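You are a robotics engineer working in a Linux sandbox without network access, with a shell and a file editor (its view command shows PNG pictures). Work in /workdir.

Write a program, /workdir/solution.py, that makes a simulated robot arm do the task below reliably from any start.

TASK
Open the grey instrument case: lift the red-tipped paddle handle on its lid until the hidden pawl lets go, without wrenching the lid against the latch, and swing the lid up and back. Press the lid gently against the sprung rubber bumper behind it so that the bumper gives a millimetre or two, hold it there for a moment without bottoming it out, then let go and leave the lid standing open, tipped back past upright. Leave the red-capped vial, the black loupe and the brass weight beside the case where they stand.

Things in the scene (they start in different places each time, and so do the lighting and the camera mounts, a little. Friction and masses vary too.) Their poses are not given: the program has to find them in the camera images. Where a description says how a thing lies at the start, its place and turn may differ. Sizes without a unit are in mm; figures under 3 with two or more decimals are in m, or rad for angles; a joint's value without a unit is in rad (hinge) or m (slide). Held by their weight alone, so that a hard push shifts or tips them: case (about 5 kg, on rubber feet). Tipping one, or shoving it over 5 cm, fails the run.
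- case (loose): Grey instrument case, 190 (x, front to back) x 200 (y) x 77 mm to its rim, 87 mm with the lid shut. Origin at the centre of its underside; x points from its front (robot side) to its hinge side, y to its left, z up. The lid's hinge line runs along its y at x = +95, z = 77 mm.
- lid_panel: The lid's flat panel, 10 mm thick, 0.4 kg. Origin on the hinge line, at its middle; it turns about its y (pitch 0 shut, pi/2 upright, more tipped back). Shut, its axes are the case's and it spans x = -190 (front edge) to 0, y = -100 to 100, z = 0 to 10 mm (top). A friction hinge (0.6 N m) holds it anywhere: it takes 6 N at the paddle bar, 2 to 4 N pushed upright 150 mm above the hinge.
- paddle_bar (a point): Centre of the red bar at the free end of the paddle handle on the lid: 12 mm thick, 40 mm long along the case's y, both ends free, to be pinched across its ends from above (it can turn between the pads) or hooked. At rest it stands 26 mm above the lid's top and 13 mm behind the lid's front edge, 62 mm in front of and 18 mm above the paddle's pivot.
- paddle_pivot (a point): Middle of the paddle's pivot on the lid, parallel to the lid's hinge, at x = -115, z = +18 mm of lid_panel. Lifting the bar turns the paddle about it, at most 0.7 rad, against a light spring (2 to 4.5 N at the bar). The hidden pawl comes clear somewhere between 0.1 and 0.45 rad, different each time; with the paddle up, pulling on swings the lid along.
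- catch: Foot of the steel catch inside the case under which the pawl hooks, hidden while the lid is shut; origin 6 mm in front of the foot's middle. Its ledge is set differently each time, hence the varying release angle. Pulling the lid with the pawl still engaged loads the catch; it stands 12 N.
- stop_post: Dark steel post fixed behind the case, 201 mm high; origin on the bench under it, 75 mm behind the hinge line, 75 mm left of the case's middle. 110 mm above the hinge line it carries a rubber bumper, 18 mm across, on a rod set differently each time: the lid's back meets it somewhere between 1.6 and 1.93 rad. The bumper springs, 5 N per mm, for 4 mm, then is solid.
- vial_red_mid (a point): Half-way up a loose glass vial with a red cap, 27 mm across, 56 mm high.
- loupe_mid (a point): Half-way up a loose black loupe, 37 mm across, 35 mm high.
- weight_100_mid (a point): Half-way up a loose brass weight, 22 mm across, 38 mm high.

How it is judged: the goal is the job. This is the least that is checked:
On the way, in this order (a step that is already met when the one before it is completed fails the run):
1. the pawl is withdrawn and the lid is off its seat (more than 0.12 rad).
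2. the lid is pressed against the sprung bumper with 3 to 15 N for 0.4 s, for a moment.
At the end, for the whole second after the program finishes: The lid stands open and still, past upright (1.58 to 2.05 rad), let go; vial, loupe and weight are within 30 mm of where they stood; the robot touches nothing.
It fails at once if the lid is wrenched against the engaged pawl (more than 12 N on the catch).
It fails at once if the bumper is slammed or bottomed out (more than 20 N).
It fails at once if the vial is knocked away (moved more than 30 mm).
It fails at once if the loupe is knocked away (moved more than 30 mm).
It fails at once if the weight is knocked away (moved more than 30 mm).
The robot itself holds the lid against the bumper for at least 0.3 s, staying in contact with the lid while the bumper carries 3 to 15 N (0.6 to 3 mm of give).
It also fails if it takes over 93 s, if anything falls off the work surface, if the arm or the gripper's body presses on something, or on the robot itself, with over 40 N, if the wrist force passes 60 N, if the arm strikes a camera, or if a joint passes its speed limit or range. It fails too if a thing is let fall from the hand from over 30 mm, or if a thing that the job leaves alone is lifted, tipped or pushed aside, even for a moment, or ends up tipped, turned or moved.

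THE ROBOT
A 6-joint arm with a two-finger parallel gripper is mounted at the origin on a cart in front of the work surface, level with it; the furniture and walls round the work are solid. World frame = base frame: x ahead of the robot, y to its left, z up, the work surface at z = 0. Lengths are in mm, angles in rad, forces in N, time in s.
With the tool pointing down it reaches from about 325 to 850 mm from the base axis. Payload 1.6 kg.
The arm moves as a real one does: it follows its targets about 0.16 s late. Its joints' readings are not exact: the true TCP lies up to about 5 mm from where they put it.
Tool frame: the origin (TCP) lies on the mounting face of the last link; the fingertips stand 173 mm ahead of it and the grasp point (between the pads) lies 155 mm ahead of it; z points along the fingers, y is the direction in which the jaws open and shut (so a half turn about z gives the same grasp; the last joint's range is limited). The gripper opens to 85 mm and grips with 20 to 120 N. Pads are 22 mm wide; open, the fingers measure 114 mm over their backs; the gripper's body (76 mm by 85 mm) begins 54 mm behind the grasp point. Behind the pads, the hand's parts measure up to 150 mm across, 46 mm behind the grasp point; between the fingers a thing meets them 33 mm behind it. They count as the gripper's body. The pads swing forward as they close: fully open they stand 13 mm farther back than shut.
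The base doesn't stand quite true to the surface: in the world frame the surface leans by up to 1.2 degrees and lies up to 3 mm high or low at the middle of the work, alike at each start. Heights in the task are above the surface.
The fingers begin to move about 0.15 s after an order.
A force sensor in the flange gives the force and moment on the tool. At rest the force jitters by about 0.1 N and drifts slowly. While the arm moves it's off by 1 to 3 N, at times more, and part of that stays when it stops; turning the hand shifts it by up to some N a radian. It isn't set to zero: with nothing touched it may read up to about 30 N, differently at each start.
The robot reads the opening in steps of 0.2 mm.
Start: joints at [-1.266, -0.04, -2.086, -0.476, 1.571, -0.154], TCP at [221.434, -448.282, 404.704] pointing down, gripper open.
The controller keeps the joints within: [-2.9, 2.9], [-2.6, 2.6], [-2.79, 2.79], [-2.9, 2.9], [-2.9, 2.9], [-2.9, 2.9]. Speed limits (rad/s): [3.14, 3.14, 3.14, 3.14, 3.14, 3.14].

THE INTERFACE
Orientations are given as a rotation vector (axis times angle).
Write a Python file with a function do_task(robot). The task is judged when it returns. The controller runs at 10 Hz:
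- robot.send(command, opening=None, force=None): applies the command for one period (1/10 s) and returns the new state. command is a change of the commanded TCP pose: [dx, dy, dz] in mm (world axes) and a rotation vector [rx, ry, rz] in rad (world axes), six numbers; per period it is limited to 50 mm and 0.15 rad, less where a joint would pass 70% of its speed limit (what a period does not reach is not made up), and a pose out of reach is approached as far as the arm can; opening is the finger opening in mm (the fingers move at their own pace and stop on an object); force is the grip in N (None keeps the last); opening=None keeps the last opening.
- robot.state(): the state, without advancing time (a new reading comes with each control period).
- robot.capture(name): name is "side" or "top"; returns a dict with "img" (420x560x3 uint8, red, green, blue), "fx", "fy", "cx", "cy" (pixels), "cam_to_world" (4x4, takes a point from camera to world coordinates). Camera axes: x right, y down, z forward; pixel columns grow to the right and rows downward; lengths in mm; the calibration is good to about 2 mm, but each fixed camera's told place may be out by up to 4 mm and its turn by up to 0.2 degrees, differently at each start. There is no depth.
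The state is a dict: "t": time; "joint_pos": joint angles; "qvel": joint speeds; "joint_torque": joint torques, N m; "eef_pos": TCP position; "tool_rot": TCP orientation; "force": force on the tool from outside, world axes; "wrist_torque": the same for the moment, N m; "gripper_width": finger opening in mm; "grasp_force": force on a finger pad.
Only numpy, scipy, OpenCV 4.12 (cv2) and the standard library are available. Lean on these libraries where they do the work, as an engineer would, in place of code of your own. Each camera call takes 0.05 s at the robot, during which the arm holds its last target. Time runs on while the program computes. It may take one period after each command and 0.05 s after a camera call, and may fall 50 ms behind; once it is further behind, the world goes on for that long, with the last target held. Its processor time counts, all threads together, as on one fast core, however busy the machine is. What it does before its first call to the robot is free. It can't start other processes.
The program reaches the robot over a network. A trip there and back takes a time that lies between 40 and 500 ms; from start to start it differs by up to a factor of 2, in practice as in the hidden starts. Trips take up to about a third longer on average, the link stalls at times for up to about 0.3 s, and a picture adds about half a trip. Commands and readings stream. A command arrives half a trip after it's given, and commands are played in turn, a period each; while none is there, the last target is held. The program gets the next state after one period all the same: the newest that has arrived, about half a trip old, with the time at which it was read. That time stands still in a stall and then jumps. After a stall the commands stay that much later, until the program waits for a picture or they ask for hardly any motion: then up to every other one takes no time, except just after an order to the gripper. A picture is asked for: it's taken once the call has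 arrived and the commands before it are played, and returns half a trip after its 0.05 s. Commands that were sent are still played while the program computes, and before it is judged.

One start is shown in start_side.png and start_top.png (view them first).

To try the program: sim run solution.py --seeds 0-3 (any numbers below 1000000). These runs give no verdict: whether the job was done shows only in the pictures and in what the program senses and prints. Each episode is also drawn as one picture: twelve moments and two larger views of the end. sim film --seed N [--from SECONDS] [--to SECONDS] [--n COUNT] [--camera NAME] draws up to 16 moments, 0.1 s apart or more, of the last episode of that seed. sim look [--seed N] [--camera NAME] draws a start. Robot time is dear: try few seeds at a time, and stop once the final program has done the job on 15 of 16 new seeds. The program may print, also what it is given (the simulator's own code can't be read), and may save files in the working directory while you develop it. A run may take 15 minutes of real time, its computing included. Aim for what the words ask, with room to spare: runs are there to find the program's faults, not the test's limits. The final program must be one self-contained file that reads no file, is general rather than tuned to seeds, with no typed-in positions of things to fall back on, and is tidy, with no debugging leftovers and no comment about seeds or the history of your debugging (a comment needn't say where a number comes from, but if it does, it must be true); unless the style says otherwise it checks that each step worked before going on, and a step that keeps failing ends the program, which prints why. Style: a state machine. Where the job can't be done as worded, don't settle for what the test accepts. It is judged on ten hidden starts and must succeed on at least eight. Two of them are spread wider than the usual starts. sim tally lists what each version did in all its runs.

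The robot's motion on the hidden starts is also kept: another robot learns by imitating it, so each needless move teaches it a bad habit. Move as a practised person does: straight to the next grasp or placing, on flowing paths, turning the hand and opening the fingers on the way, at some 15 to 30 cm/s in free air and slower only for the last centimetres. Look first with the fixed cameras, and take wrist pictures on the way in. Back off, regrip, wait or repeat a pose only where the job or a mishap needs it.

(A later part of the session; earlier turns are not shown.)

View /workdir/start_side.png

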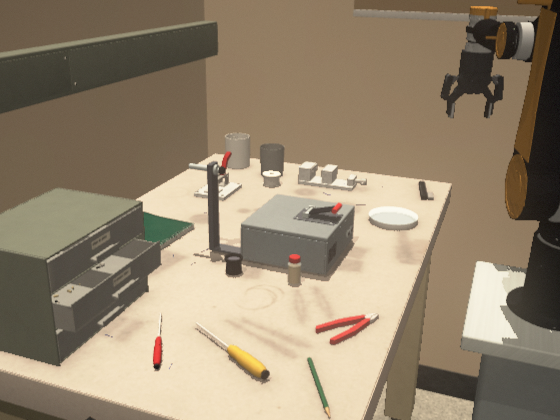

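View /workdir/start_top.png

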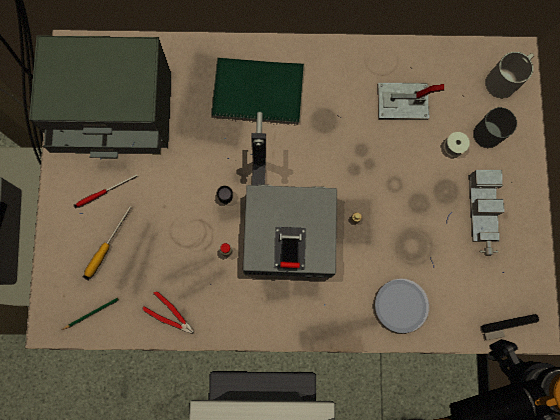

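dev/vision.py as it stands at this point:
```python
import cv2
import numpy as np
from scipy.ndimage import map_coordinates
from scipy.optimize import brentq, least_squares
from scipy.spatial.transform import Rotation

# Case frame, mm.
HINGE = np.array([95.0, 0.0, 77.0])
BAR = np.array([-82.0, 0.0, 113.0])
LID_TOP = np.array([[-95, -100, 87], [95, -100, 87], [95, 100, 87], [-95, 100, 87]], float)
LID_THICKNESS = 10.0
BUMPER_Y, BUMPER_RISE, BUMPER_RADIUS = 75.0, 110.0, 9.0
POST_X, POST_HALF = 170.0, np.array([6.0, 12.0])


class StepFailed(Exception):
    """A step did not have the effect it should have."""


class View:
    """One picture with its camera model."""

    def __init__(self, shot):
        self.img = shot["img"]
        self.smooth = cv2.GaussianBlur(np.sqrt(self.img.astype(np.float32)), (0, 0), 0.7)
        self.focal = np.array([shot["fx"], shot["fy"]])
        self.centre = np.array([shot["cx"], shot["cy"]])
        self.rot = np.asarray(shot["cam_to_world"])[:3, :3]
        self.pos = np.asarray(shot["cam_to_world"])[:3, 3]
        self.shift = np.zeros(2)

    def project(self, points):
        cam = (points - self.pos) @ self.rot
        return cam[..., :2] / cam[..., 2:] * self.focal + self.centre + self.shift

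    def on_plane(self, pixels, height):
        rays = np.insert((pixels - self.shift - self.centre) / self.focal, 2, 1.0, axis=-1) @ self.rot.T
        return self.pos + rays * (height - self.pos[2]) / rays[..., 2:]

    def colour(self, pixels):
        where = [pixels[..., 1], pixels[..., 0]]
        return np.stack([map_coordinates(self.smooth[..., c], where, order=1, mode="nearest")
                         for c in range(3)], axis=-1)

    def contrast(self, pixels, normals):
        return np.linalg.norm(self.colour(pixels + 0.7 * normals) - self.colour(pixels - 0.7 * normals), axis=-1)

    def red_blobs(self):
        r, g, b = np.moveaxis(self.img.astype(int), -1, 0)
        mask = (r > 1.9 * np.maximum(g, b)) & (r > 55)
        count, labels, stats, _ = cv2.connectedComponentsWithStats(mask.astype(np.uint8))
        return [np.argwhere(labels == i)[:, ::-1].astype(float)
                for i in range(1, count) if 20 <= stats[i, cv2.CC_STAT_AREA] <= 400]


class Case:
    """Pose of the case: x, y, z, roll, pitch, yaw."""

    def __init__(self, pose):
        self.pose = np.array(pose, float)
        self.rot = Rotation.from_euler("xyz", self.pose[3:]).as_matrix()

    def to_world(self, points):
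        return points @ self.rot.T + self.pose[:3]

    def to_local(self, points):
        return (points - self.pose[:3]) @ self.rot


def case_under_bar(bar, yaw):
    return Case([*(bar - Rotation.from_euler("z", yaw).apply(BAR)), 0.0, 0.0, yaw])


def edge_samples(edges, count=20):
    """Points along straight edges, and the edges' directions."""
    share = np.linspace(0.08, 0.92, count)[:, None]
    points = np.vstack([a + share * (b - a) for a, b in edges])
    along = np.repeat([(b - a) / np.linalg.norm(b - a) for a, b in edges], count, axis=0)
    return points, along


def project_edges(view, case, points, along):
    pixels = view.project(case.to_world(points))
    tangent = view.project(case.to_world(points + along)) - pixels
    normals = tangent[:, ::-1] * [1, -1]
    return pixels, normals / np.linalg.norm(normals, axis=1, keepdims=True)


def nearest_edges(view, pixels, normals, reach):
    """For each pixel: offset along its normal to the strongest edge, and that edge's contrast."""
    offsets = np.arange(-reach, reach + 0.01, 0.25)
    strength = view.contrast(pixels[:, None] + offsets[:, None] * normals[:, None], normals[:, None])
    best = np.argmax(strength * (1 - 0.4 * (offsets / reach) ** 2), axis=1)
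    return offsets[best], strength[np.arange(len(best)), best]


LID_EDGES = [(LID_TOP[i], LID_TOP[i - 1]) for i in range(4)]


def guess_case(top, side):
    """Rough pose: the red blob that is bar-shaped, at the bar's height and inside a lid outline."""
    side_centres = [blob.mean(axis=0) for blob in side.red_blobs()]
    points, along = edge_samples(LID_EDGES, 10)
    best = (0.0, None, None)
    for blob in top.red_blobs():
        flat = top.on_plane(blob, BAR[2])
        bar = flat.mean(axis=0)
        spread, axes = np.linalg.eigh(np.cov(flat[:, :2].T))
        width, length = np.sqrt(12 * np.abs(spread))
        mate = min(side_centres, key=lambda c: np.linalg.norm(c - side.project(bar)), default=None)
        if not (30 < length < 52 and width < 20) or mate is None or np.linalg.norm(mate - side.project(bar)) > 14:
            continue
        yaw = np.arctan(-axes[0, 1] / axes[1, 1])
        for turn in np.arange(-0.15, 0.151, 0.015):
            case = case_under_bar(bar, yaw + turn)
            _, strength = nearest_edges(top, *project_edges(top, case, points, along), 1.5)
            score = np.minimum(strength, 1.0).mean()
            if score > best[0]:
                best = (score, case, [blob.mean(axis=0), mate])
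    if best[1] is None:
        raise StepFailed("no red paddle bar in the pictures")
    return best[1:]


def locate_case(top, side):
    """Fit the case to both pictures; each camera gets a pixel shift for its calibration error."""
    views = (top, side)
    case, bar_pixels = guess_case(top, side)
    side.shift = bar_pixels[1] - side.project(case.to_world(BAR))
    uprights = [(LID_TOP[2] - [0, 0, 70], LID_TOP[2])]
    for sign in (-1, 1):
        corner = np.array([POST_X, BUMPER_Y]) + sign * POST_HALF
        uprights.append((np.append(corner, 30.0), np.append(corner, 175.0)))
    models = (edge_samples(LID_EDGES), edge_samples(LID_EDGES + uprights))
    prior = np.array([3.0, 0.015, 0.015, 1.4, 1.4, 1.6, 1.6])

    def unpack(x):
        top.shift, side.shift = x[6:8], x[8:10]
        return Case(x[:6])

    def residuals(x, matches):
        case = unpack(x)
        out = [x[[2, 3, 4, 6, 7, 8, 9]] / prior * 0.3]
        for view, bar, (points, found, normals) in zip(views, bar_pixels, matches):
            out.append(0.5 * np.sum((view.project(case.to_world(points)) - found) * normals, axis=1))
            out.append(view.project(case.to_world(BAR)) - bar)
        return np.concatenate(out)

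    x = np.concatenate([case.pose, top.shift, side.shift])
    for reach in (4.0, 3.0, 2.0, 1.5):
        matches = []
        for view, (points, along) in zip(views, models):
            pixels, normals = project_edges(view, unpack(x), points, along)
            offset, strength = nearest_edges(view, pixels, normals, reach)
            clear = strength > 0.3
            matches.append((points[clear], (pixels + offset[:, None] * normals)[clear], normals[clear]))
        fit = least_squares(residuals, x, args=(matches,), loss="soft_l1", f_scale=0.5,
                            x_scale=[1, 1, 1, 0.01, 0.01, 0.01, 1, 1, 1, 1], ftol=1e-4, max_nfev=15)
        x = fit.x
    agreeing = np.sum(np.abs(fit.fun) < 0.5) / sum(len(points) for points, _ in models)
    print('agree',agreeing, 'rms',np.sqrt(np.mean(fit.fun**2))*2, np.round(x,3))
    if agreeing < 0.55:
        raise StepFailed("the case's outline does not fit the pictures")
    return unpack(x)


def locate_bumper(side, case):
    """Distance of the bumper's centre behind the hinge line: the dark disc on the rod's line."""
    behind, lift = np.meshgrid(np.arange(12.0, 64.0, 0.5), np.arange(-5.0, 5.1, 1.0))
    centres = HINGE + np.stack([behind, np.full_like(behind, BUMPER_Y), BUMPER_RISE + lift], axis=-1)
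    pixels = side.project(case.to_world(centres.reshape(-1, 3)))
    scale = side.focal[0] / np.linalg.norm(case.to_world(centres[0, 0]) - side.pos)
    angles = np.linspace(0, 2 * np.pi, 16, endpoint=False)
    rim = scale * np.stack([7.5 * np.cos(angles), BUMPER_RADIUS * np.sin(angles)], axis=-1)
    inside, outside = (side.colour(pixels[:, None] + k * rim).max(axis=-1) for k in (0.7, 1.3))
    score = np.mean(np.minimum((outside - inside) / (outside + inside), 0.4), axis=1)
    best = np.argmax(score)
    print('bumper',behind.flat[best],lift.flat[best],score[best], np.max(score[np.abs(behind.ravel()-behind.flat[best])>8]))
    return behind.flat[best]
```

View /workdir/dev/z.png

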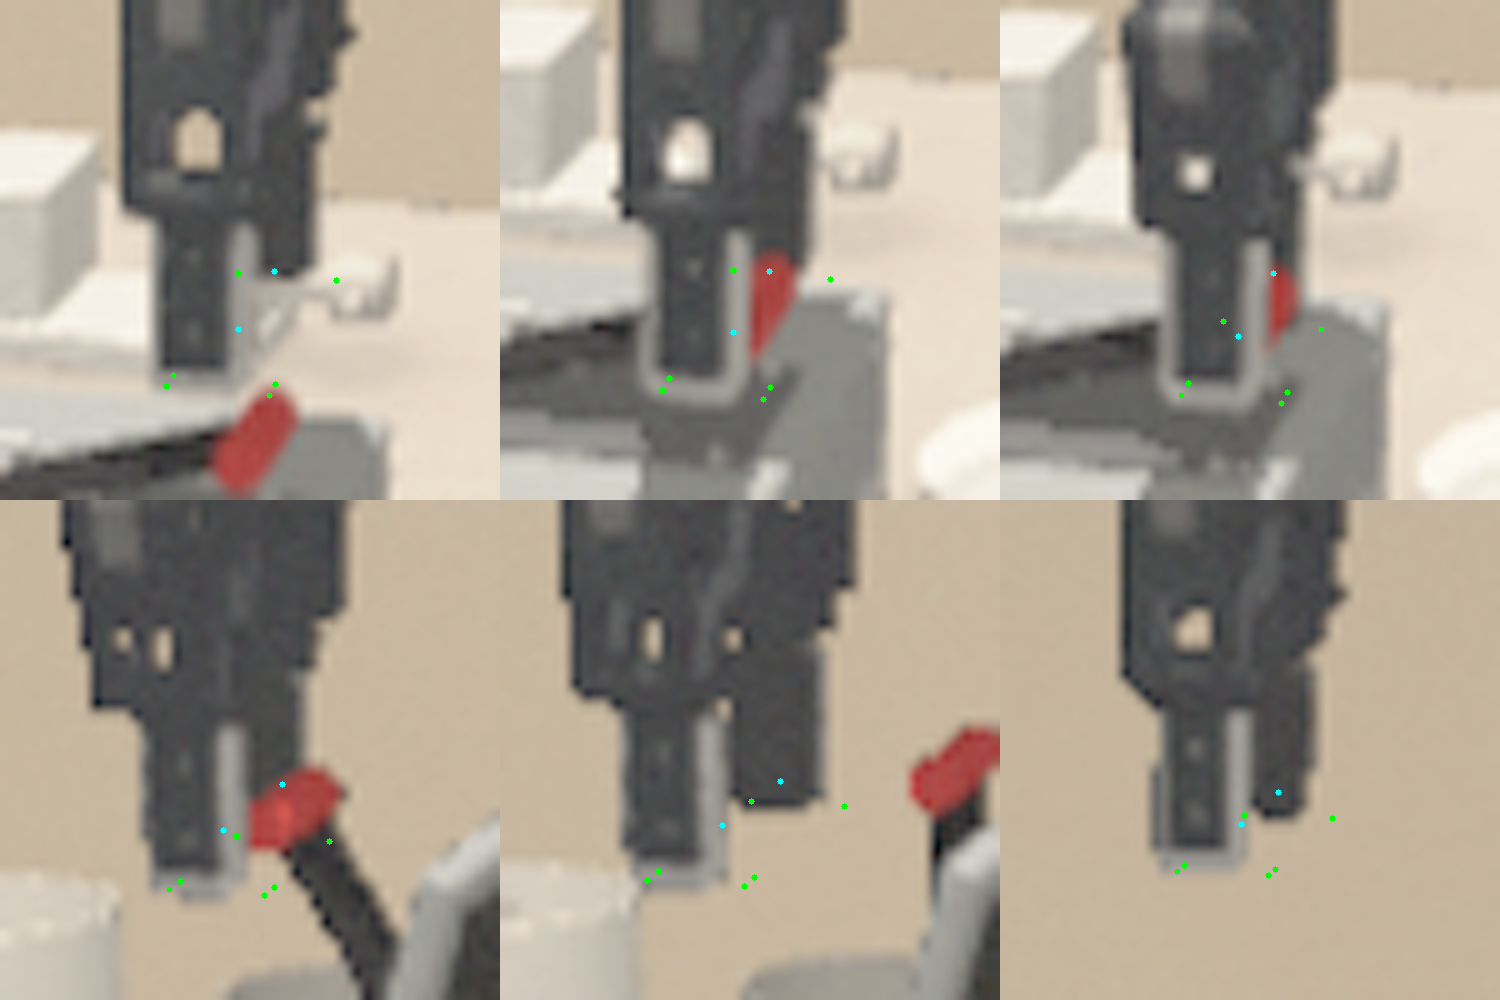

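```bash
cd /workdir; cat > solution.py <<'E'
"""Open the instrument case and press its lid gently against the bumper.

The hand points down throughout. It pinches the paddle's bar, lifts the paddle past the pawl's
release and swings the lid nearly upright. It then steps over the lid's edge and pushes the
lid's inner face on to the bumper under force control. Units: mm, rad, N, s.
"""
from collections import Counter

import cv2
import numpy as np
from scipy.ndimage import map_coordinates
from scipy.optimize import brentq, least_squares
from scipy.spatial.transform import Rotation

# The case, in its own frame.
HINGE = np.array([95.0, 0.0, 77.0])
PIVOT = np.array([-115.0, 0.0, 18.0])       # from the hinge, lid shut
PADDLE = np.array([-62.0, 0.0, 18.0])       # from the pivot to the bar, paddle at rest
BAR = HINGE + PIVOT + PADDLE
LID_LENGTH, LID_THICKNESS = 190.0, 10.0
LID_TOP = np.array([[-95, -100, 87], [95, -100, 87], [95, 100, 87], [-95, 100, 87]], float)
LID_EDGES = [(LID_TOP[i], LID_TOP[i - 1]) for i in range(4)]
POST, POST_HALF = np.array([170.0, 75.0]), np.array([6.0, 12.0])
BUMPER_RISE, BUMPER_HALF = 110.0, np.array([7.5, 9.0])      # half sizes along and across its rod
BUMPER_ANGLES = (1.6, 1.93)

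# The hand. Its position always means that of the pinch point.
PINCH_DEPTH = 158.0         # pinch point ahead of the TCP
PAD_HALF_WIDTH = 11.0
OPENING, SHUT, GRIP = 66.0, 20.0, 25.0
TIP_DEPTH = 165.0           # fingertips ahead of the TCP at that opening
BAR_WIDTHS = (35.0, 44.0)   # readings that mean the bar is between the pads

# Motion.
PERIOD = 0.1
ACCELERATION = 500.0
HOVER = 45.0                # height above the bar at which the fingers are sighted
CREEP_ALLOWANCE = 3.0       # the turning bar creeps across the pads towards the robot
PADDLE_LIFT, PADDLE_CARRY = 0.65, 0.56
PADDLE_PRELOAD = 1.0        # the path runs this far inside the paddle's arc, seating the lid
SWING_ANGLE = 1.36
PUSH_RADIUS = 165.0         # fingertips from the hinge: above the pawl, below the lid's edge
FEEL_DISTANCE = 7.0         # the slow approach starts this far before the bumper

# Forces.
SIDE_YIELD = 0.07           # mm per N and period, along the hinge
MAX_LID_TORQUE = 2.0        # N m; a free lid takes about 1
BUMPER_FORCE = 8.0          # 1.6 mm of give
PRESS_GAIN = 1.2            # mm/s per N still missing at the fingers
HOLD_TIME = 0.8
MAX_FAILURES = 3

UP = np.array([0.0, 0.0, 1.0])
FORWARD = np.array([1.0, 0.0, 0.0])


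class StepFailed(Exception):
    """A step did not have the effect it should have."""


# ---------------------------------------------------------------- geometry

def pitched(vectors, angle):
    """Vectors turned about the hinge's direction, as the lid and the paddle turn."""
    return Rotation.from_euler("y", angle).apply(vectors)


def bar_position(lid, paddle, preload=0.0):
    arm = PADDLE * (1 - preload / np.linalg.norm(PADDLE))
    return HINGE + pitched(PIVOT + pitched(arm, paddle), lid)


def push_position(lid):
    """Where the hand is when its fingertips touch the inner face of the upright lid."""
    touch = HINGE + pitched(-PUSH_RADIUS * FORWARD, lid)
    return touch - PAD_HALF_WIDTH * FORWARD + (TIP_DEPTH - PINCH_DEPTH) * UP


class Case:
    """Pose of the case: x, y, z, roll, pitch, yaw."""

    def __init__(self, pose):
        self.pose = np.array(pose, float)
        self.rot = Rotation.from_euler("xyz", self.pose[3:]).as_matrix()

    def to_world(self, points):
        return points @ self.rot.T + self.pose[:3]

    def to_local(self, points):
        return (points - self.pose[:3]) @ self.rot


def bezier(*controls):
    """Closely spaced points of the Bezier curve with these control points."""
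    share = np.linspace(0, 1, 80)[:, None, None]
    points = np.array(controls, float)[None]
    while points.shape[1] > 1:
        points = (1 - share) * points[:, :-1] + share * points[:, 1:]
    return points[:, 0]


def paced(path, top_speed, start_speed=0.0, end_speed=0.0):
    """One (point, share of the way) per period along a path, with limited acceleration."""
    length = np.concatenate([[0], np.cumsum(np.linalg.norm(np.diff(path, axis=0), axis=1))])
    speed = np.minimum(top_speed, np.sqrt(2 * ACCELERATION * np.minimum(length, length[-1] - length)
                                          + max(start_speed, end_speed) ** 2))
    speed[0], speed[-1] = start_speed, end_speed
    for order in (range(len(path)), range(len(path) - 1, -1, -1)):
        for i, j in zip(order, order[1:]):
            speed[j] = min(speed[j], np.sqrt(speed[i] ** 2 + 2 * ACCELERATION * abs(length[j] - length[i])))
    time = np.concatenate([[0], np.cumsum(2 * np.diff(length) / (speed[1:] + speed[:-1]))])
    ticks = np.linspace(0, time[-1], max(round(time[-1] / PERIOD), 1) + 1)[1:]
    points = np.column_stack([np.interp(ticks, time, axis) for axis in path.T])
    return zip(points, np.interp(ticks, time, length) / length[-1])


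# ---------------------------------------------------------------- vision

class View:
    """One picture with its camera model; shift is the camera's calibration error in pixels."""

    def __init__(self, shot, shift=(0.0, 0.0)):
        self.img = shot["img"]
        self.smooth = cv2.GaussianBlur(np.sqrt(self.img.astype(np.float32)), (0, 0), 0.7)
        self.focal = np.array([shot["fx"], shot["fy"]])
        self.centre = np.array([shot["cx"], shot["cy"]])
        self.rot = np.asarray(shot["cam_to_world"])[:3, :3]
        self.pos = np.asarray(shot["cam_to_world"])[:3, 3]
        self.shift = np.array(shift)

    def project(self, points):
        cam = (points - self.pos) @ self.rot
        return cam[..., :2] / cam[..., 2:] * self.focal + self.centre + self.shift

    def pixels_per_mm(self, point):
        return self.focal[0] / ((point - self.pos) @ self.rot[:, 2])

    def on_plane(self, pixels, height):
        rays = np.insert((pixels - self.shift - self.centre) / self.focal, 2, 1.0, axis=-1) @ self.rot.T
        return self.pos + rays * (height - self.pos[2]) / rays[..., 2:]

    def colour(self, pixels):
        return np.stack([sample(self.smooth[..., c], pixels) for c in range(3)], axis=-1)

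    def contrast(self, pixels, normals):
        step = self.colour(pixels + 0.7 * normals) - self.colour(pixels - 0.7 * normals)
        return np.linalg.norm(step, axis=-1)

    def red_blobs(self):
        r, g, b = np.moveaxis(self.img.astype(int), -1, 0)
        mask = (r > 1.9 * np.maximum(g, b)) & (r > 55)
        count, labels, stats, _ = cv2.connectedComponentsWithStats(mask.astype(np.uint8))
        return [np.argwhere(labels == i)[:, ::-1].astype(float)
                for i in range(1, count) if 20 <= stats[i, cv2.CC_STAT_AREA] <= 400]


def sample(image, pixels):
    return map_coordinates(image, [pixels[..., 1], pixels[..., 0]], order=1, mode="nearest")


def edge_samples(edges, count=20):
    """Points along straight edges, and the edges' directions there."""
    share = np.linspace(0.08, 0.92, count)[:, None]
    points = np.vstack([a + share * (b - a) for a, b in edges])
    along = np.repeat([(b - a) / np.linalg.norm(b - a) for a, b in edges], count, axis=0)
    return points, along


def project_edges(view, case, points, along):
    """Pixels of edge points, and the edges' normals in the picture."""
    pixels = view.project(case.to_world(points))
    tangents = view.project(case.to_world(points + along)) - pixels
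    normals = tangents[..., ::-1] * [1, -1]
    return pixels, normals / np.linalg.norm(normals, axis=-1, keepdims=True)


def nearest_edges(view, pixels, normals, reach):
    """For each pixel: the offset along its normal to the strongest edge, and that edge's contrast."""
    offsets = np.arange(-reach, reach + 0.01, 0.25)
    strength = view.contrast(pixels[:, None] + offsets[:, None] * normals[:, None], normals[:, None])
    best = np.argmax(strength * (1 - 0.4 * (offsets / reach) ** 2), axis=1)
    return offsets[best], strength[np.arange(len(best)), best]


def guess_case(top, side):
    """Rough pose, and the bar's pixel in each view: the bar-shaped red blob inside a lid outline."""
    side_centres = [blob.mean(axis=0) for blob in side.red_blobs()]
    outline = edge_samples(LID_EDGES, 10)
    best_score, best = 0.0, None
    for blob in top.red_blobs():
        flat = top.on_plane(blob, BAR[2])
        bar = flat.mean(axis=0)
        spread, axes = np.linalg.eigh(np.cov(flat[:, :2].T))
        width, length = np.sqrt(12 * np.abs(spread))
        misses = [np.linalg.norm(centre - side.project(bar)) for centre in side_centres]
        if not (30 < length < 52 and width < 20 and min(misses, default=np.inf) < 14):
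            continue
        for yaw in np.arctan(-axes[0, 1] / axes[1, 1]) + np.arange(-0.15, 0.151, 0.015):
            case = Case([*(bar - Rotation.from_euler("z", yaw).apply(BAR)), 0.0, 0.0, yaw])
            _, strength = nearest_edges(top, *project_edges(top, case, *outline), 1.5)
            score = np.minimum(strength, 1.0).mean()
            if score > best_score:
                best_score, best = score, (case, [blob.mean(axis=0), side_centres[np.argmin(misses)]])
    if best is None:
        raise StepFailed("no red paddle bar in the pictures")
    return best


def locate_case(top, side):
    """Fit the shut case to both pictures. Also sets each view's shift."""
    case, bar_pixels = guess_case(top, side)
    side.shift = bar_pixels[1] - side.project(case.to_world(BAR))
    uprights = [(LID_TOP[2] - 70 * UP, LID_TOP[2])]
    uprights += [(np.append(corner, 30.0), np.append(corner, 175.0))
                 for corner in (POST - POST_HALF, POST + POST_HALF)]
    views, models = (top, side), (edge_samples(LID_EDGES), edge_samples(LID_EDGES + uprights))
    expected_errors = np.array([3.0, 0.015, 0.015, 1.4, 1.4, 1.6, 1.6])     # height, lean, shifts

    def unpack(x):
        top.shift, side.shift = x[6:8], x[8:10]
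        return Case(x[:6])

    def residuals(x, matches):
        case = unpack(x)
        parts = [0.3 * x[[2, 3, 4, 6, 7, 8, 9]] / expected_errors]
        for view, bar, (points, found, normals) in zip(views, bar_pixels, matches):
            parts.append(0.5 * np.sum((view.project(case.to_world(points)) - found) * normals, axis=1))
            parts.append(view.project(case.to_world(BAR)) - bar)
        return np.concatenate(parts)

    x = np.concatenate([case.pose, top.shift, side.shift])
    for reach in (4.0, 3.0, 2.0, 1.5):
        matches = []
        for view, (points, along) in zip(views, models):
            pixels, normals = project_edges(view, unpack(x), points, along)
            offset, strength = nearest_edges(view, pixels, normals, reach)
            clear = strength > 0.3
            matches.append((points[clear], (pixels + offset[:, None] * normals)[clear], normals[clear]))
        fit = least_squares(residuals, x, args=(matches,), loss="soft_l1", f_scale=0.5, ftol=1e-4,
                            x_scale=[1, 1, 1, 0.01, 0.01, 0.01, 1, 1, 1, 1], max_nfev=15)
        x = fit.x
    if np.sum(np.abs(fit.fun) < 0.5) < 0.65 * sum(len(points) for points, _ in models):
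        raise StepFailed("the case's outline does not fit the pictures")
    return unpack(x)


def locate_bumper(side, case):
    """Lid angle at which the lid meets the bumper, a dark disc on the rod's line; None if unseen."""
    behind, rise = np.meshgrid(np.arange(14.0, 64.0, 0.5), BUMPER_RISE + np.arange(-5.0, 6.1))
    centres = case.to_world(HINGE + np.column_stack([behind.flat, np.full(rise.size, POST[1]), rise.flat]))
    around = np.linspace(0, 2 * np.pi, 16, endpoint=False)
    rim = side.pixels_per_mm(centres[0]) * BUMPER_HALF * np.column_stack([np.cos(around), np.sin(around)])
    inside, outside = (side.colour(side.project(centres)[:, None] + k * rim).max(axis=-1) for k in (0.7, 1.3))
    score = np.minimum((outside - inside) / (outside + inside + 1e-6), 0.4).mean(axis=1)
    if score.max() < 0.1:
        return None
    centre = np.array([behind.flat[np.argmax(score)], BUMPER_RISE])

    def gap(lid):
        normal = np.array([np.sin(lid), np.cos(lid)])
        return centre @ normal - np.linalg.norm(BUMPER_HALF * normal) - LID_THICKNESS

    return float(np.clip(brentq(gap, 1.3, 2.3), *BUMPER_ANGLES))


def lid_angle(side, case):
    """The angle at which the lid's edges best match the picture."""
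    top = LID_TOP - HINGE
    under = top - LID_THICKNESS * UP
    points, along = edge_samples([(top[2], top[3]), (under[2], under[3]), (top[3], top[0])], 12)
    angles = np.arange(0.0, 2.1, 0.005)
    turns = Rotation.from_euler("y", angles[:, None]).as_matrix().transpose(0, 2, 1)
    strength = side.contrast(*project_edges(side, case, HINGE + points @ turns, along @ turns))
    return angles[np.argmax(np.sqrt(strength).mean(axis=1))]


def fingertip_outline(view, state):
    """Pixels and outward normals of the fingertips' outline where the joint readings put them."""
    tool = Rotation.from_rotvec(state["tool_rot"])
    hulls = []
    for sign in (-1, 1):
        box = [[x, sign * (state["gripper_width"] / 2 + y), TIP_DEPTH - z]
               for x in (-PAD_HALF_WIDTH, PAD_HALF_WIDTH) for y in (0, 7) for z in (0, 32)]
        corners = view.project(state["eef_pos"] + tool.apply(box))
        hulls.append(cv2.convexHull(corners.astype(np.float32))[:, 0])
    pixels, normals = [], []
    for hull, other in (hulls, hulls[::-1]):
        for a, b in zip(hull, np.roll(hull, -1, axis=0)):
            length = np.linalg.norm(b - a)
            normal = (b - a)[::-1] * [1, -1] / length
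            for share in np.arange(0.5, length) / length:
                pixel = a + share * (b - a)
                if normal[1] > -0.5 and cv2.pointPolygonTest(other, pixel.tolist(), True) < -1.0:
                    pixels.append(pixel)
                    normals.append(normal)
    return np.array(pixels), np.array(normals)


def sight_fingers(view, empty_view, state):
    """World offset, across the line of sight, from the fingers' told place to their seen place."""
    change = np.linalg.norm(view.smooth - empty_view.smooth, axis=-1)
    pixels, normals = fingertip_outline(view, state)
    shifts = np.mgrid[-8:8.1:0.33, -8:8.1:0.5].reshape(2, -1).T
    moved = pixels + shifts[:, None]
    step = sample(change, moved - normals) - sample(change, moved + normals)
    score = np.mean(np.sign(step) * np.sqrt(np.abs(step)), axis=1)
    if score.max() < 1.0:
        raise StepFailed("the fingers are not to be seen above the bar")
    return view.rot[:, :2] @ shifts[np.argmax(score)] / view.pixels_per_mm(state["eef_pos"])


# ---------------------------------------------------------------- the arm

class Arm:
    """Keeps the commanded pose and the stream of readings; world coordinates."""

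    def __init__(self, robot):
        self.robot = robot
        self.readings = [robot.state()]
        self.rot = Rotation.from_rotvec(self.state["tool_rot"])
        self.target = self.position
        self.force_zero = self.state["force"]
        self.fresh = True

    @property
    def state(self):
        return self.readings[-1]

    @property
    def position(self):
        return self.state["eef_pos"] + Rotation.from_rotvec(self.state["tool_rot"]).apply(PINCH_DEPTH * UP)

    def move(self, target, rot=None, opening=None):
        """Command a pose for one period."""
        rot = self.rot if rot is None else rot
        shift = target - rot.apply(PINCH_DEPTH * UP) - (self.target - self.rot.apply(PINCH_DEPTH * UP))
        turn = (rot * self.rot.inv()).as_rotvec()
        self.target, self.rot = target, rot
        state = self.robot.send([*shift, *turn], opening=opening, force=None if opening is None else GRIP)
        self.fresh = state["t"] > self.state["t"]
        if self.fresh:
            self.readings.append(state)

    def force(self, count=1):
        """Median outside force over the latest readings."""
        return np.median([state["force"] for state in self.readings[-count:]], axis=0) - self.force_zero

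    def zero_force(self, count):
        self.force_zero = self.force_zero + self.force(count)

    def holds_bar(self):
        return BAR_WIDTHS[0] < self.state["gripper_width"] < BAR_WIDTHS[1] and self.state["grasp_force"] > 5


# ---------------------------------------------------------------- the job

class OpenCase:
    """State machine: each state is a method that returns the next state. Paths are in the case frame."""

    def __init__(self, robot):
        self.robot = robot
        self.arm = Arm(robot)
        self.case = None
        self.first_side_view = None
        self.bumper_angle = None
        self.lid = 0.0                  # where the lid is believed to stand
        self.hand_error = np.zeros(3)   # true place of the hand less its told place
        self.lid_drag = 0.0             # finger force that hinge friction takes

    def run(self):
        failures = Counter()
        state = self.look
        while state is not None:
            try:
                state = state()
            except StepFailed as failure:
                print(f"{state.__name__}: {failure}")
                failures[state.__name__] += 1
                if failures[state.__name__] >= MAX_FAILURES:
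                    print(f"Giving up: {state.__name__} failed {MAX_FAILURES} times.")
                    if self.case is not None:
                        self.let_go_and_rise()
                    return
                state = self.look if self.case is None else self.recover

    # Helpers in the case frame.

    def move(self, point, **options):
        self.arm.move(self.case.to_world(point - self.hand_error), **options)

    def target(self):
        return self.case.to_local(self.arm.target) + self.hand_error

    def position(self):
        return self.case.to_local(self.arm.position) + self.hand_error

    def force(self, count=1):
        return self.arm.force(count) @ self.case.rot

    def side_view(self):
        return View(self.robot.capture("side"), self.first_side_view.shift)

    def grasp_point(self):
        return bar_position(self.lid, 0.0) - CREEP_ALLOWANCE * FORWARD

    def stop_here(self):
        """Take back whatever has been commanded beyond the hand's present place."""
        for point, _ in paced(bezier(self.target(), self.position() + 0.01 * UP), 200.0, 200.0, 200.0):
            self.move(point)

    def guard(self, limit, what):
        if np.linalg.norm(self.force(3)) > limit:
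            self.stop_here()
            raise StepFailed(what)

    def carry_bar(self, point, **options):
        """One period with the bar in hand, giving way to any force along the hinge."""
        if self.arm.fresh:
            self.hand_error[1] -= np.clip(SIDE_YIELD * self.force()[1], -1.0, 1.0)
        self.move(point, **options)

    def pull(self, bar_path, speeds, start_speed, end_speed):
        """Lead the bar along a path, checking the grip and the load on the lid."""
        for bar, _ in paced(bar_path, speeds, start_speed, end_speed):
            self.carry_bar(bar - CREEP_ALLOWANCE * FORWARD)
            if not self.arm.holds_bar():
                raise StepFailed("the bar slipped out of the fingers")
            if np.cross(self.position() - HINGE, -self.force(3))[1] / 1000 > MAX_LID_TORQUE:
                self.stop_here()
                raise StepFailed("the lid does not come along")

    def open_fingers(self):
        for _ in range(15):
            self.arm.move(self.arm.target, opening=OPENING)
            if self.arm.state["gripper_width"] > BAR_WIDTHS[1]:
                return True
        return False

    def let_go_and_rise(self):
        self.open_fingers()
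        start = self.target()
        for point, _ in paced(bezier(start, start + 70 * UP), 150.0):
            self.move(point)

    def push_force(self, lid, count=1):
        """Force of the fingers on the lid, square to it."""
        return -self.force(count) @ pitched(UP, lid)

    # States.

    def look(self):
        top, side = View(self.robot.capture("top")), View(self.robot.capture("side"))
        self.case, self.first_side_view = locate_case(top, side), side
        self.bumper_angle = locate_bumper(side, self.case)
        return self.reach

    def reach(self):
        """Fly to just above the bar, turning the hand on the way."""
        start, hover = self.target(), self.grasp_point() + HOVER * UP
        level = (hover - start) * [1, 1, 0]
        drop = np.clip(0.25 * np.linalg.norm(level), 20.0, 110.0)
        path = bezier(start, start + 0.5 * level, hover + drop * UP, hover + 0.5 * drop * UP, hover)
        first = self.arm.rot
        turn = (Rotation.from_matrix(self.case.rot * [1, -1, -1]) * first.inv()).as_rotvec()
        for point, share in paced(path, 280.0, end_speed=50.0):
            self.move(point, rot=Rotation.from_rotvec(turn * min(share / 0.85, 1.0)) * first, opening=OPENING)
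        return self.descend

    def descend(self):
        """Sight the fingers against the scene, then bring them down either side of the bar."""
        view = self.side_view()
        self.arm.readings.append(self.robot.state())
        self.hand_error = sight_fingers(view, self.first_side_view, self.arm.state) @ self.case.rot
        self.arm.zero_force(2)
        start, goal = self.target(), self.grasp_point()
        for point, _ in paced(bezier(start, start - 10 * UP, goal + 20 * UP, goal), 80.0, start_speed=50.0):
            self.move(point)
            self.guard(12.0, "the fingers met something on the way down")
        self.arm.zero_force(4)
        return self.pinch

    def pinch(self):
        for _ in range(15):
            self.carry_bar(self.grasp_point(), opening=SHUT)
            if self.arm.holds_bar():
                return self.unlatch
        raise StepFailed(f"the fingers stopped at {self.arm.state['gripper_width']:.0f} mm, not on the bar")

    def unlatch(self):
        """Turn the paddle about its pivot, well past the latest release of the pawl."""
        path = [bar_position(self.lid, paddle, PADDLE_PRELOAD * min(paddle / 0.1, 1.0))
                for paddle in np.linspace(0.0, PADDLE_LIFT, 40)]
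        self.pull(np.array(path), 35.0, 0.0, 30.0)
        return self.swing

    def swing(self):
        """Carry the lid up by the bar, slowly until it is off its seat."""
        turned = np.linspace(0.0, SWING_ANGLE - self.lid, 120)
        ease = np.clip(turned / 0.5, 0.0, 1.0)
        path = [bar_position(self.lid + angle, PADDLE_LIFT + share * (PADDLE_CARRY - PADDLE_LIFT),
                             PADDLE_PRELOAD * (1 - share)) for angle, share in zip(turned, ease)]
        self.pull(np.array(path), np.interp(turned, [0.03, 0.3], [30.0, 160.0]), 30.0, 0.0)
        self.lid = SWING_ANGLE
        return self.release

    def release(self):
        if not self.open_fingers():
            raise StepFailed("the fingers do not open")
        return self.step_over

    def step_over(self):
        """Loop over the lid's edge to its inner face and push it to just short of the bumper."""
        start = self.target()
        edge = HINGE + pitched(-LID_LENGTH * FORWARD, self.lid)
        near = push_position(self.lid)
        near[0] = edge[0] - PAD_HALF_WIDTH - 12.0
        crest = (edge + start) / 2
        crest[2] = max(HINGE[2] + LID_LENGTH + 22.0, start[2])
        outer = np.array([near[0] - 10.0, 0.0, near[2] + 16.0])
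        rise = crest[2] - start[2]
        path = np.vstack([
            bezier(start, start + 0.7 * rise * UP, crest + 0.7 * (start - crest) * FORWARD, crest),
            bezier(crest, crest + 0.8 * (outer - crest) * FORWARD, outer + 20 * UP, outer)[1:],
            bezier(outer, outer - 12 * UP, near - 6 * FORWARD, near)[1:]])
        for point, _ in paced(path, np.interp(np.arange(len(path)), [100, 180], [170.0, 70.0]), end_speed=70.0):
            self.move(point)
            self.guard(15.0, "the fingers caught on the lid")
        self.arm.zero_force(7)
        return self.push

    def push(self):
        stop = (self.bumper_angle or BUMPER_ANGLES[0]) - FEEL_DISTANCE / PUSH_RADIUS
        start, goal = self.target(), push_position(stop)
        third = np.linalg.norm(goal - start) / 3
        path = bezier(start, start + third * FORWARD, goal - third * pitched(UP, stop), goal)
        left = np.linalg.norm(path - goal, axis=1)
        for point, _ in paced(path, np.interp(left, [0.0, 25.0], [20.0, 90.0]), 70.0, 15.0):
            self.move(point)
            self.guard(14.0, "the lid stopped short of the bumper")
        self.lid = stop
        return self.press

    def press(self):
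        """Feel for the bumper, load it and hold it."""
        leverage = BUMPER_RISE / np.sin(self.lid) ** 2 / PUSH_RADIUS
        wanted = 3.2 + BUMPER_FORCE * leverage
        last_angle = (self.bumper_angle or BUMPER_ANGLES[1]) + 0.15
        held_since = None
        for _ in range(200):
            missing = wanted - self.push_force(self.lid, 2)
            if abs(missing) > 1.8:
                held_since = None
            elif held_since is None:
                held_since = self.arm.state["t"] if abs(missing) < 1.0 else None
            elif self.arm.state["t"] - held_since >= HOLD_TIME:
                return self.withdraw
            if self.arm.fresh and held_since is None:
                self.lid += np.clip(PRESS_GAIN * missing, -10.0, 7.0) * PERIOD / PUSH_RADIUS
            if self.lid > last_angle:
                break
            self.move(push_position(self.lid))
        self.withdraw()
        raise StepFailed("no steady push back from the bumper")

    def withdraw(self):
        start = self.target()
        away = -pitched(UP, self.lid)
        path = bezier(start, start + 25 * away, start + 45 * away + 45 * UP)
        for point, _ in paced(path, np.interp(np.arange(len(path)), [3, 25], [30.0, 160.0])):
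            self.move(point)
        return self.confirm

    def confirm(self):
        angle = lid_angle(self.side_view(), self.case)
        if angle < 1.52:
            raise StepFailed(f"the lid stands at {angle:.2f} rad, short of upright")
        print(f"Done: the lid was pressed on the bumper and stands at about {angle:.2f} rad.")
        return None

    def recover(self):
        """After a mishap: let go, see where the lid stands and take the job up from there."""
        self.let_go_and_rise()
        self.lid = lid_angle(self.side_view(), self.case)
        if self.lid < 0.05:
            self.lid = 0.0
        return self.step_over if self.lid > 1.15 else self.reach


def do_task(robot):
    OpenCase(robot).run()
E
cat > dev/hook.py <<'E'

def _wrap(name):
    f=getattr(OpenCase,name)
    def g(self):
        _TAG[0]=name
        try: return f(self)
        finally:
            if name=='look' and self.case is not None:
                _INFO.update(pose=self.case.pose,shift=(0,self.first_side_view.shift),b=self.bumper_angle); print('case',np.round(self.case.pose,3).tolist(),'bumper',self.bumper_angle)
            _INFO[name]=dict(err=self.hand_error.copy(),zero=self.arm.force_zero.copy(),lid=self.lid)
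            if name in('descend','swing'): print(name,'err',np.round(self.hand_error,1))
    g.__name__=name; setattr(OpenCase,name,g)
for _n in 'look reach descend pinch unlatch swing release step_over push press withdraw confirm recover'.split(): _wrap(_n)
E
cat > dev/show.py <<'E'
import pickle,sys,numpy as np
from scipy.spatial.transform import Rotation as Ro
np.set_printoptions(suppress=True,linewidth=200,precision=1,floatmode='fixed',sign=' ')
d=pickle.load(open(sys.argv[1],'rb')); s0=d['s0']; R=Ro.from_euler('xyz',d['info']['pose'][3:]).as_matrix(); o=d['info']['pose'][:3]
z=d['info']['descend']['zero']
for i,(c,s,tag) in enumerate(d['log']):
    if len(sys.argv)>2 and tag not in sys.argv[2:]: continue
    p=(s['eef_pos']-o)@R-[0,0,158]; F=(s['force']-z)@R
    print(i,tag,'%.2f'%s['t'],'cmd',(c+s0['eef_pos']-o)@R-[0,0,158],'pos',p,'F',F,'M %.2f'%(np.cross(p-[95,0,77],-F)[1]/1000),'w %.1f'%(s['gripper_width']))
E
cat > dev/run.sh <<'E'
cd /workdir; cat solution.py dev/hook.py $2 dev/logwrap.py > dev/logged.py; sim run dev/logged.py --seeds $1
E
sh dev/run.sh 0; python3 dev/show.py dev/log_5504.pkl | tail -n +20
```

```text
seed 0: stopped at 8.72 s: the force at the wrist passed 60 N (8.72 s, 0.05 s of it while the program computed)
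  peaks (forces smoothed over 0.04 s; joint_speed as a share of its limit): {'wrist_N': 61.34, 'joint_speed': 0.22}
  printed:
    case [503.778, -117.987, 0.781, -0.026, 0.011, 0.054] bumper 1.8430293078557185
    descend err [ 4.9 -2.1  8.7]
    swing err [4.9 5.1 8.7]
    /workdir/dev/log_5504.pkl
seed 0 drawn, picture: /workdir/pics/film_12_0.png
1 run
19 reach 2.35 cmd [-85.0  -0.0 158.0] pos [-86.3  -2.6 186.1] F [ 0.4  1.0 -1.0] M 0.14 w 66.0
20 descend 2.62 cmd [-85.4   0.2 151.3] pos [-84.2   0.8 162.3] F [ 0.1  0.9 -0.6] M 0.10 w 66.0
21 descend 2.72 cmd [-86.3   0.6 143.7] pos [-84.1   0.6 160.1] F [ 0.2  1.7 -0.5] M 0.08 w 66.0
22 descend 2.82 cmd [-87.3   1.0 136.1] pos [-84.3   0.8 154.6] F [ 0.3  0.8 -0.1] M -0.01 w 66.0
23 descend 2.92 cmd [-88.2   1.4 128.5] pos [-85.1   1.0 147.3] F [ 0.8  1.1 -0.4] M 0.02 w 66.0
24 descend 3.02 cmd [-89.0   1.7 120.8] pos [-86.0   1.3 139.8] F [-0.7 -0.5  0.5] M -0.04 w 66.0
25 descend 3.12 cmd [-89.6   2.0 113.2] pos [-86.9   1.6 132.3] F [ 0.4  0.7 -0.7] M 0.10 w 66.0
26 descend 3.22 cmd [-89.9   2.1 106.6] pos [-87.7   2.0 124.7] F [-0.2  0.2  0.5] M -0.07 w 66.0
27 descend 3.32 cmd [-89.9   2.1 104.3] pos [-88.3   2.2 117.2] F [ 0.2 -0.2 -0.5] M 0.08 w 66.0
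28 pinch 3.42 cmd [-89.9   2.1 104.3] pos [-88.8   2.3 110.8] F [-0.7  0.9 -0.4] M 0.10 w 66.0
29 pinch 3.52 cmd [-89.9   2.2 104.3] pos [-89.2   1.5 107.4] F [-0.2  1.5 -0.8] M 0.15 w 66.0
30 pinch 3.62 cmd [-89.9   2.3 104.3] pos [-89.3   1.2 106.4] F [-0.4  0.9 -0.9] M 0.17 w 56.6
31 pinch 3.72 cmd [-89.9   2.3 104.3] pos [-89.4   0.1 107.2] F [ -2.2 -17.9   5.0] M -0.85 w 41.6
32 unlatch 3.82 cmd [-88.9   1.3 106.4] pos [-89.4  -0.4 107.5] F [ -3.3 -10.6   7.0] M -1.20 w 39.3
33 unlatch 3.92 cmd [-87.2   0.6 109.5] pos [-89.4  -0.4 107.5] F [ -4.0 -10.2   6.9] M -1.16 w 39.3
34 unlatch 4.02 cmd [-85.7  -0.1 112.7] pos [-88.9  -0.8 107.8] F [-3.2 -9.4  1.3] M -0.15 w 39.3
35 unlatch 4.12 cmd [-84.1  -0.8 115.9] pos [-88.1  -1.3 109.0] F [-2.6 -9.3 -2.8] M 0.59 w 39.3
36 unlatch 4.22 cmd [-82.4  -1.5 119.0] pos [-87.0  -1.9 111.1] F [-3.8 -6.3 -3.4] M 0.76 w 39.3
37 unlatch 4.32 cmd [-80.4  -1.9 122.0] pos [-85.8  -2.5 113.5] F [-5.3 -3.8 -4.9] M 1.08 w 39.3
38 unlatch 4.42 cmd [-78.3  -2.2 124.9] pos [-84.3  -2.9 116.0] F [-8.1 -1.9 -3.9] M 1.01 w 39.3
39 unlatch 4.52 cmd [-76.1  -2.3 127.7] pos [-82.6  -3.2 118.6] F [-10.2  -1.1  -2.4] M 0.86 w 39.3
40 unlatch 4.62 cmd [-73.7  -2.4 130.3] pos [-80.7  -3.4 121.3] F [-12.6  -0.6  -1.3] M 0.79 w 39.3
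41 unlatch 4.72 cmd [-71.2  -2.4 132.8] pos [-78.6  -3.6 124.0] F [-15.8   0.5   2.1] M 0.38 w 39.3
42 unlatch 4.82 cmd [-68.5  -2.4 135.2] pos [-76.2  -3.7 126.7] F [-16.0   0.1   2.0] M 0.45 w 39.3
43 unlatch 4.92 cmd [-65.7  -2.4 137.3] pos [-73.7  -3.8 129.4] F [-15.5   1.8   3.7] M 0.18 w 39.3
44 swing 5.02 cmd [-64.6  -2.2 140.1] pos [-71.0  -3.8 131.9] F [-16.2   0.9   4.0] M 0.22 w 39.3
45 swing 5.12 cmd [-63.4  -2.2 143.0] pos [-68.4  -3.8 134.4] F [-11.8   0.3   0.2] M 0.65 w 39.3
46 swing 5.22 cmd [-61.7  -2.2 146.6] pos [-66.5  -3.8 136.9] F [-3.8 -3.0 -6.2] M 1.23 w 39.3
47 swing 5.32 cmd [-59.4  -2.4 151.4] pos [-65.1  -3.9 139.6] F [-4.2 -3.1 -7.6] M 1.48 w 39.3
48 swing 5.42 cmd [-56.0  -2.6 157.8] pos [-63.4  -3.9 143.1] F [-4.5 -2.8 -7.5] M 1.48 w 39.3
49 swing 5.52 cmd [-50.9  -2.8 166.2] pos [-61.1  -4.1 147.6] F [-5.1 -3.7 -6.1] M 1.31 w 39.3
50 swing 5.62 cmd [-43.3  -3.0 177.0] pos [-57.8  -4.3 153.5] F [-5.6 -2.1 -6.0] M 1.34 w 39.3
51 swing 5.72 cmd [-33.1  -3.2 189.2] pos [-52.9  -4.6 161.2] F [-4.6 -3.4 -6.1] M 1.28 w 39.3
52 swing 5.82 cmd [-21.7  -3.4 200.4] pos [-45.7  -4.9 171.1] F [-5.6 -2.9 -5.6] M 1.31 w 39.3
53 swing 5.92 cmd [ -9.0  -3.6 210.0] pos [-36.4  -5.3 182.5] F [-4.9 -2.9 -5.4] M 1.23 w 39.3
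54 swing 6.02 cmd [  4.6  -3.8 218.3] pos [-25.5  -5.5 194.8] F [-6.6 -1.5 -3.9] M 1.25 w 39.3
55 swing 6.12 cmd [ 18.9  -3.9 225.4] pos [-13.3  -5.9 205.2] F [-7.1 -1.9 -3.6] M 1.30 w 39.3
56 swing 6.22 cmd [ 33.8  -4.1 231.0] pos [ -0.1  -6.2 214.2] F [-7.5 -3.6 -2.1] M 1.23 w 39.3
57 swing 6.32 cmd [ 49.2  -4.3 235.3] pos [ 14.0  -6.5 221.8] F [-8.5 -2.8 -0.7] M 1.30 w 39.3
58 swing 6.42 cmd [ 64.9  -4.5 238.1] pos [ 28.8  -6.8 228.2] F [-9.1 -1.4 -1.1] M 1.45 w 39.3
59 swing 6.52 cmd [ 80.7  -4.6 239.4] pos [ 44.0  -7.0 233.2] F [-8.7 -2.7 -0.3] M 1.38 w 39.3
60 swing 6.62 cmd [ 96.6  -4.8 239.3] pos [ 59.7  -7.3 236.8] F [-7.4 -1.0  1.2] M 1.13 w 39.3
61 swing 6.72 cmd [109.0  -4.9 238.2] pos [ 75.5  -7.6 238.9] F [-6.3 -2.0  2.9] M 0.96 w 39.1
62 swing 6.82 cmd [116.3  -5.0 237.1] pos [ 90.9  -7.7 239.7] F [-5.7 -1.6  2.7] M 0.92 w 39.1
63 swing 6.92 cmd [118.8  -5.1 236.6] pos [103.6  -7.8 239.3] F [-6.4 -1.3  4.5] M 1.08 w 39.1
64 release 7.02 cmd [118.8  -5.1 236.6] pos [112.0  -7.9 238.6] F [-5.0 -1.5  3.9] M 0.87 w 39.1
65 release 7.12 cmd [118.8  -5.1 236.6] pos [116.3  -8.0 238.1] F [-5.0 -1.6  4.3] M 0.89 w 39.1
66 release 7.22 cmd [118.8  -5.1 236.6] pos [118.1  -7.0 237.4] F [ 0.3  3.3 -0.7] M -0.07 w 48.8
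67 step_over 7.32 cmd [118.8  -5.1 239.1] pos [119.0  -5.7 237.5] F [ 0.1  0.6 -0.6] M -0.03 w 63.2
68 step_over 7.42 cmd [118.4  -5.1 246.4] pos [119.4  -5.0 238.0] F [-0.6  0.7 -0.7] M 0.07 w 66.0
69 step_over 7.52 cmd [116.3  -5.1 258.4] pos [119.9  -4.7 239.0] F [ 0.3  0.9 -1.3] M -0.08 w 66.0
70 step_over 7.62 cmd [108.3  -5.1 272.5] pos [119.4  -5.0 245.3] F [ 0.1  1.0 -1.4] M -0.05 w 66.0
71 step_over 7.72 cmd [ 93.4  -5.1 279.6] pos [116.8  -5.4 256.7] F [ 0.5  1.4 -1.2] M -0.12 w 66.0
72 step_over 7.82 cmd [ 76.6  -5.1 280.2] pos [110.0  -5.4 270.5] F [ 1.1  1.4 -0.2] M -0.22 w 66.0
73 step_over 7.92 cmd [ 59.8  -5.1 279.6] pos [ 97.9  -4.8 280.3] F [ 0.3  2.8  1.0] M -0.05 w 66.0
74 step_over 8.02 cmd [ 43.3  -5.1 277.6] pos [ 82.5  -4.1 283.1] F [-0.1  0.1 -0.2] M 0.02 w 66.0
75 step_over 8.12 cmd [ 28.8  -5.1 273.0] pos [ 66.1  -4.3 282.9] F [-0.5  1.1  0.2] M 0.10 w 66.0
76 step_over 8.22 cmd [ 19.6  -5.1 264.1] pos [ 49.9  -4.3 281.4] F [-0.8  1.5  0.3] M 0.16 w 66.0
77 step_over 8.32 cmd [ 17.4  -5.1 253.7] pos [ 35.7  -4.4 277.2] F [-0.4  0.5  0.3] M 0.06 w 66.0
78 step_over 8.42 cmd [ 18.1  -5.1 245.2] pos [ 25.8  -4.5 269.7] F [-0.9  0.7  0.4] M 0.15 w 66.0
79 step_over 8.52 cmd [ 21.1  -5.1 239.0] pos [ 21.8  -4.3 264.1] F [-10.9   6.3  28.0] M -0.01 w 66.0
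80 step_over 8.62 cmd [ 27.4  -5.1 236.6] pos [ 20.8  -3.8 263.9] F [-14.4   9.3  42.9] M -0.48 w 66.0
```

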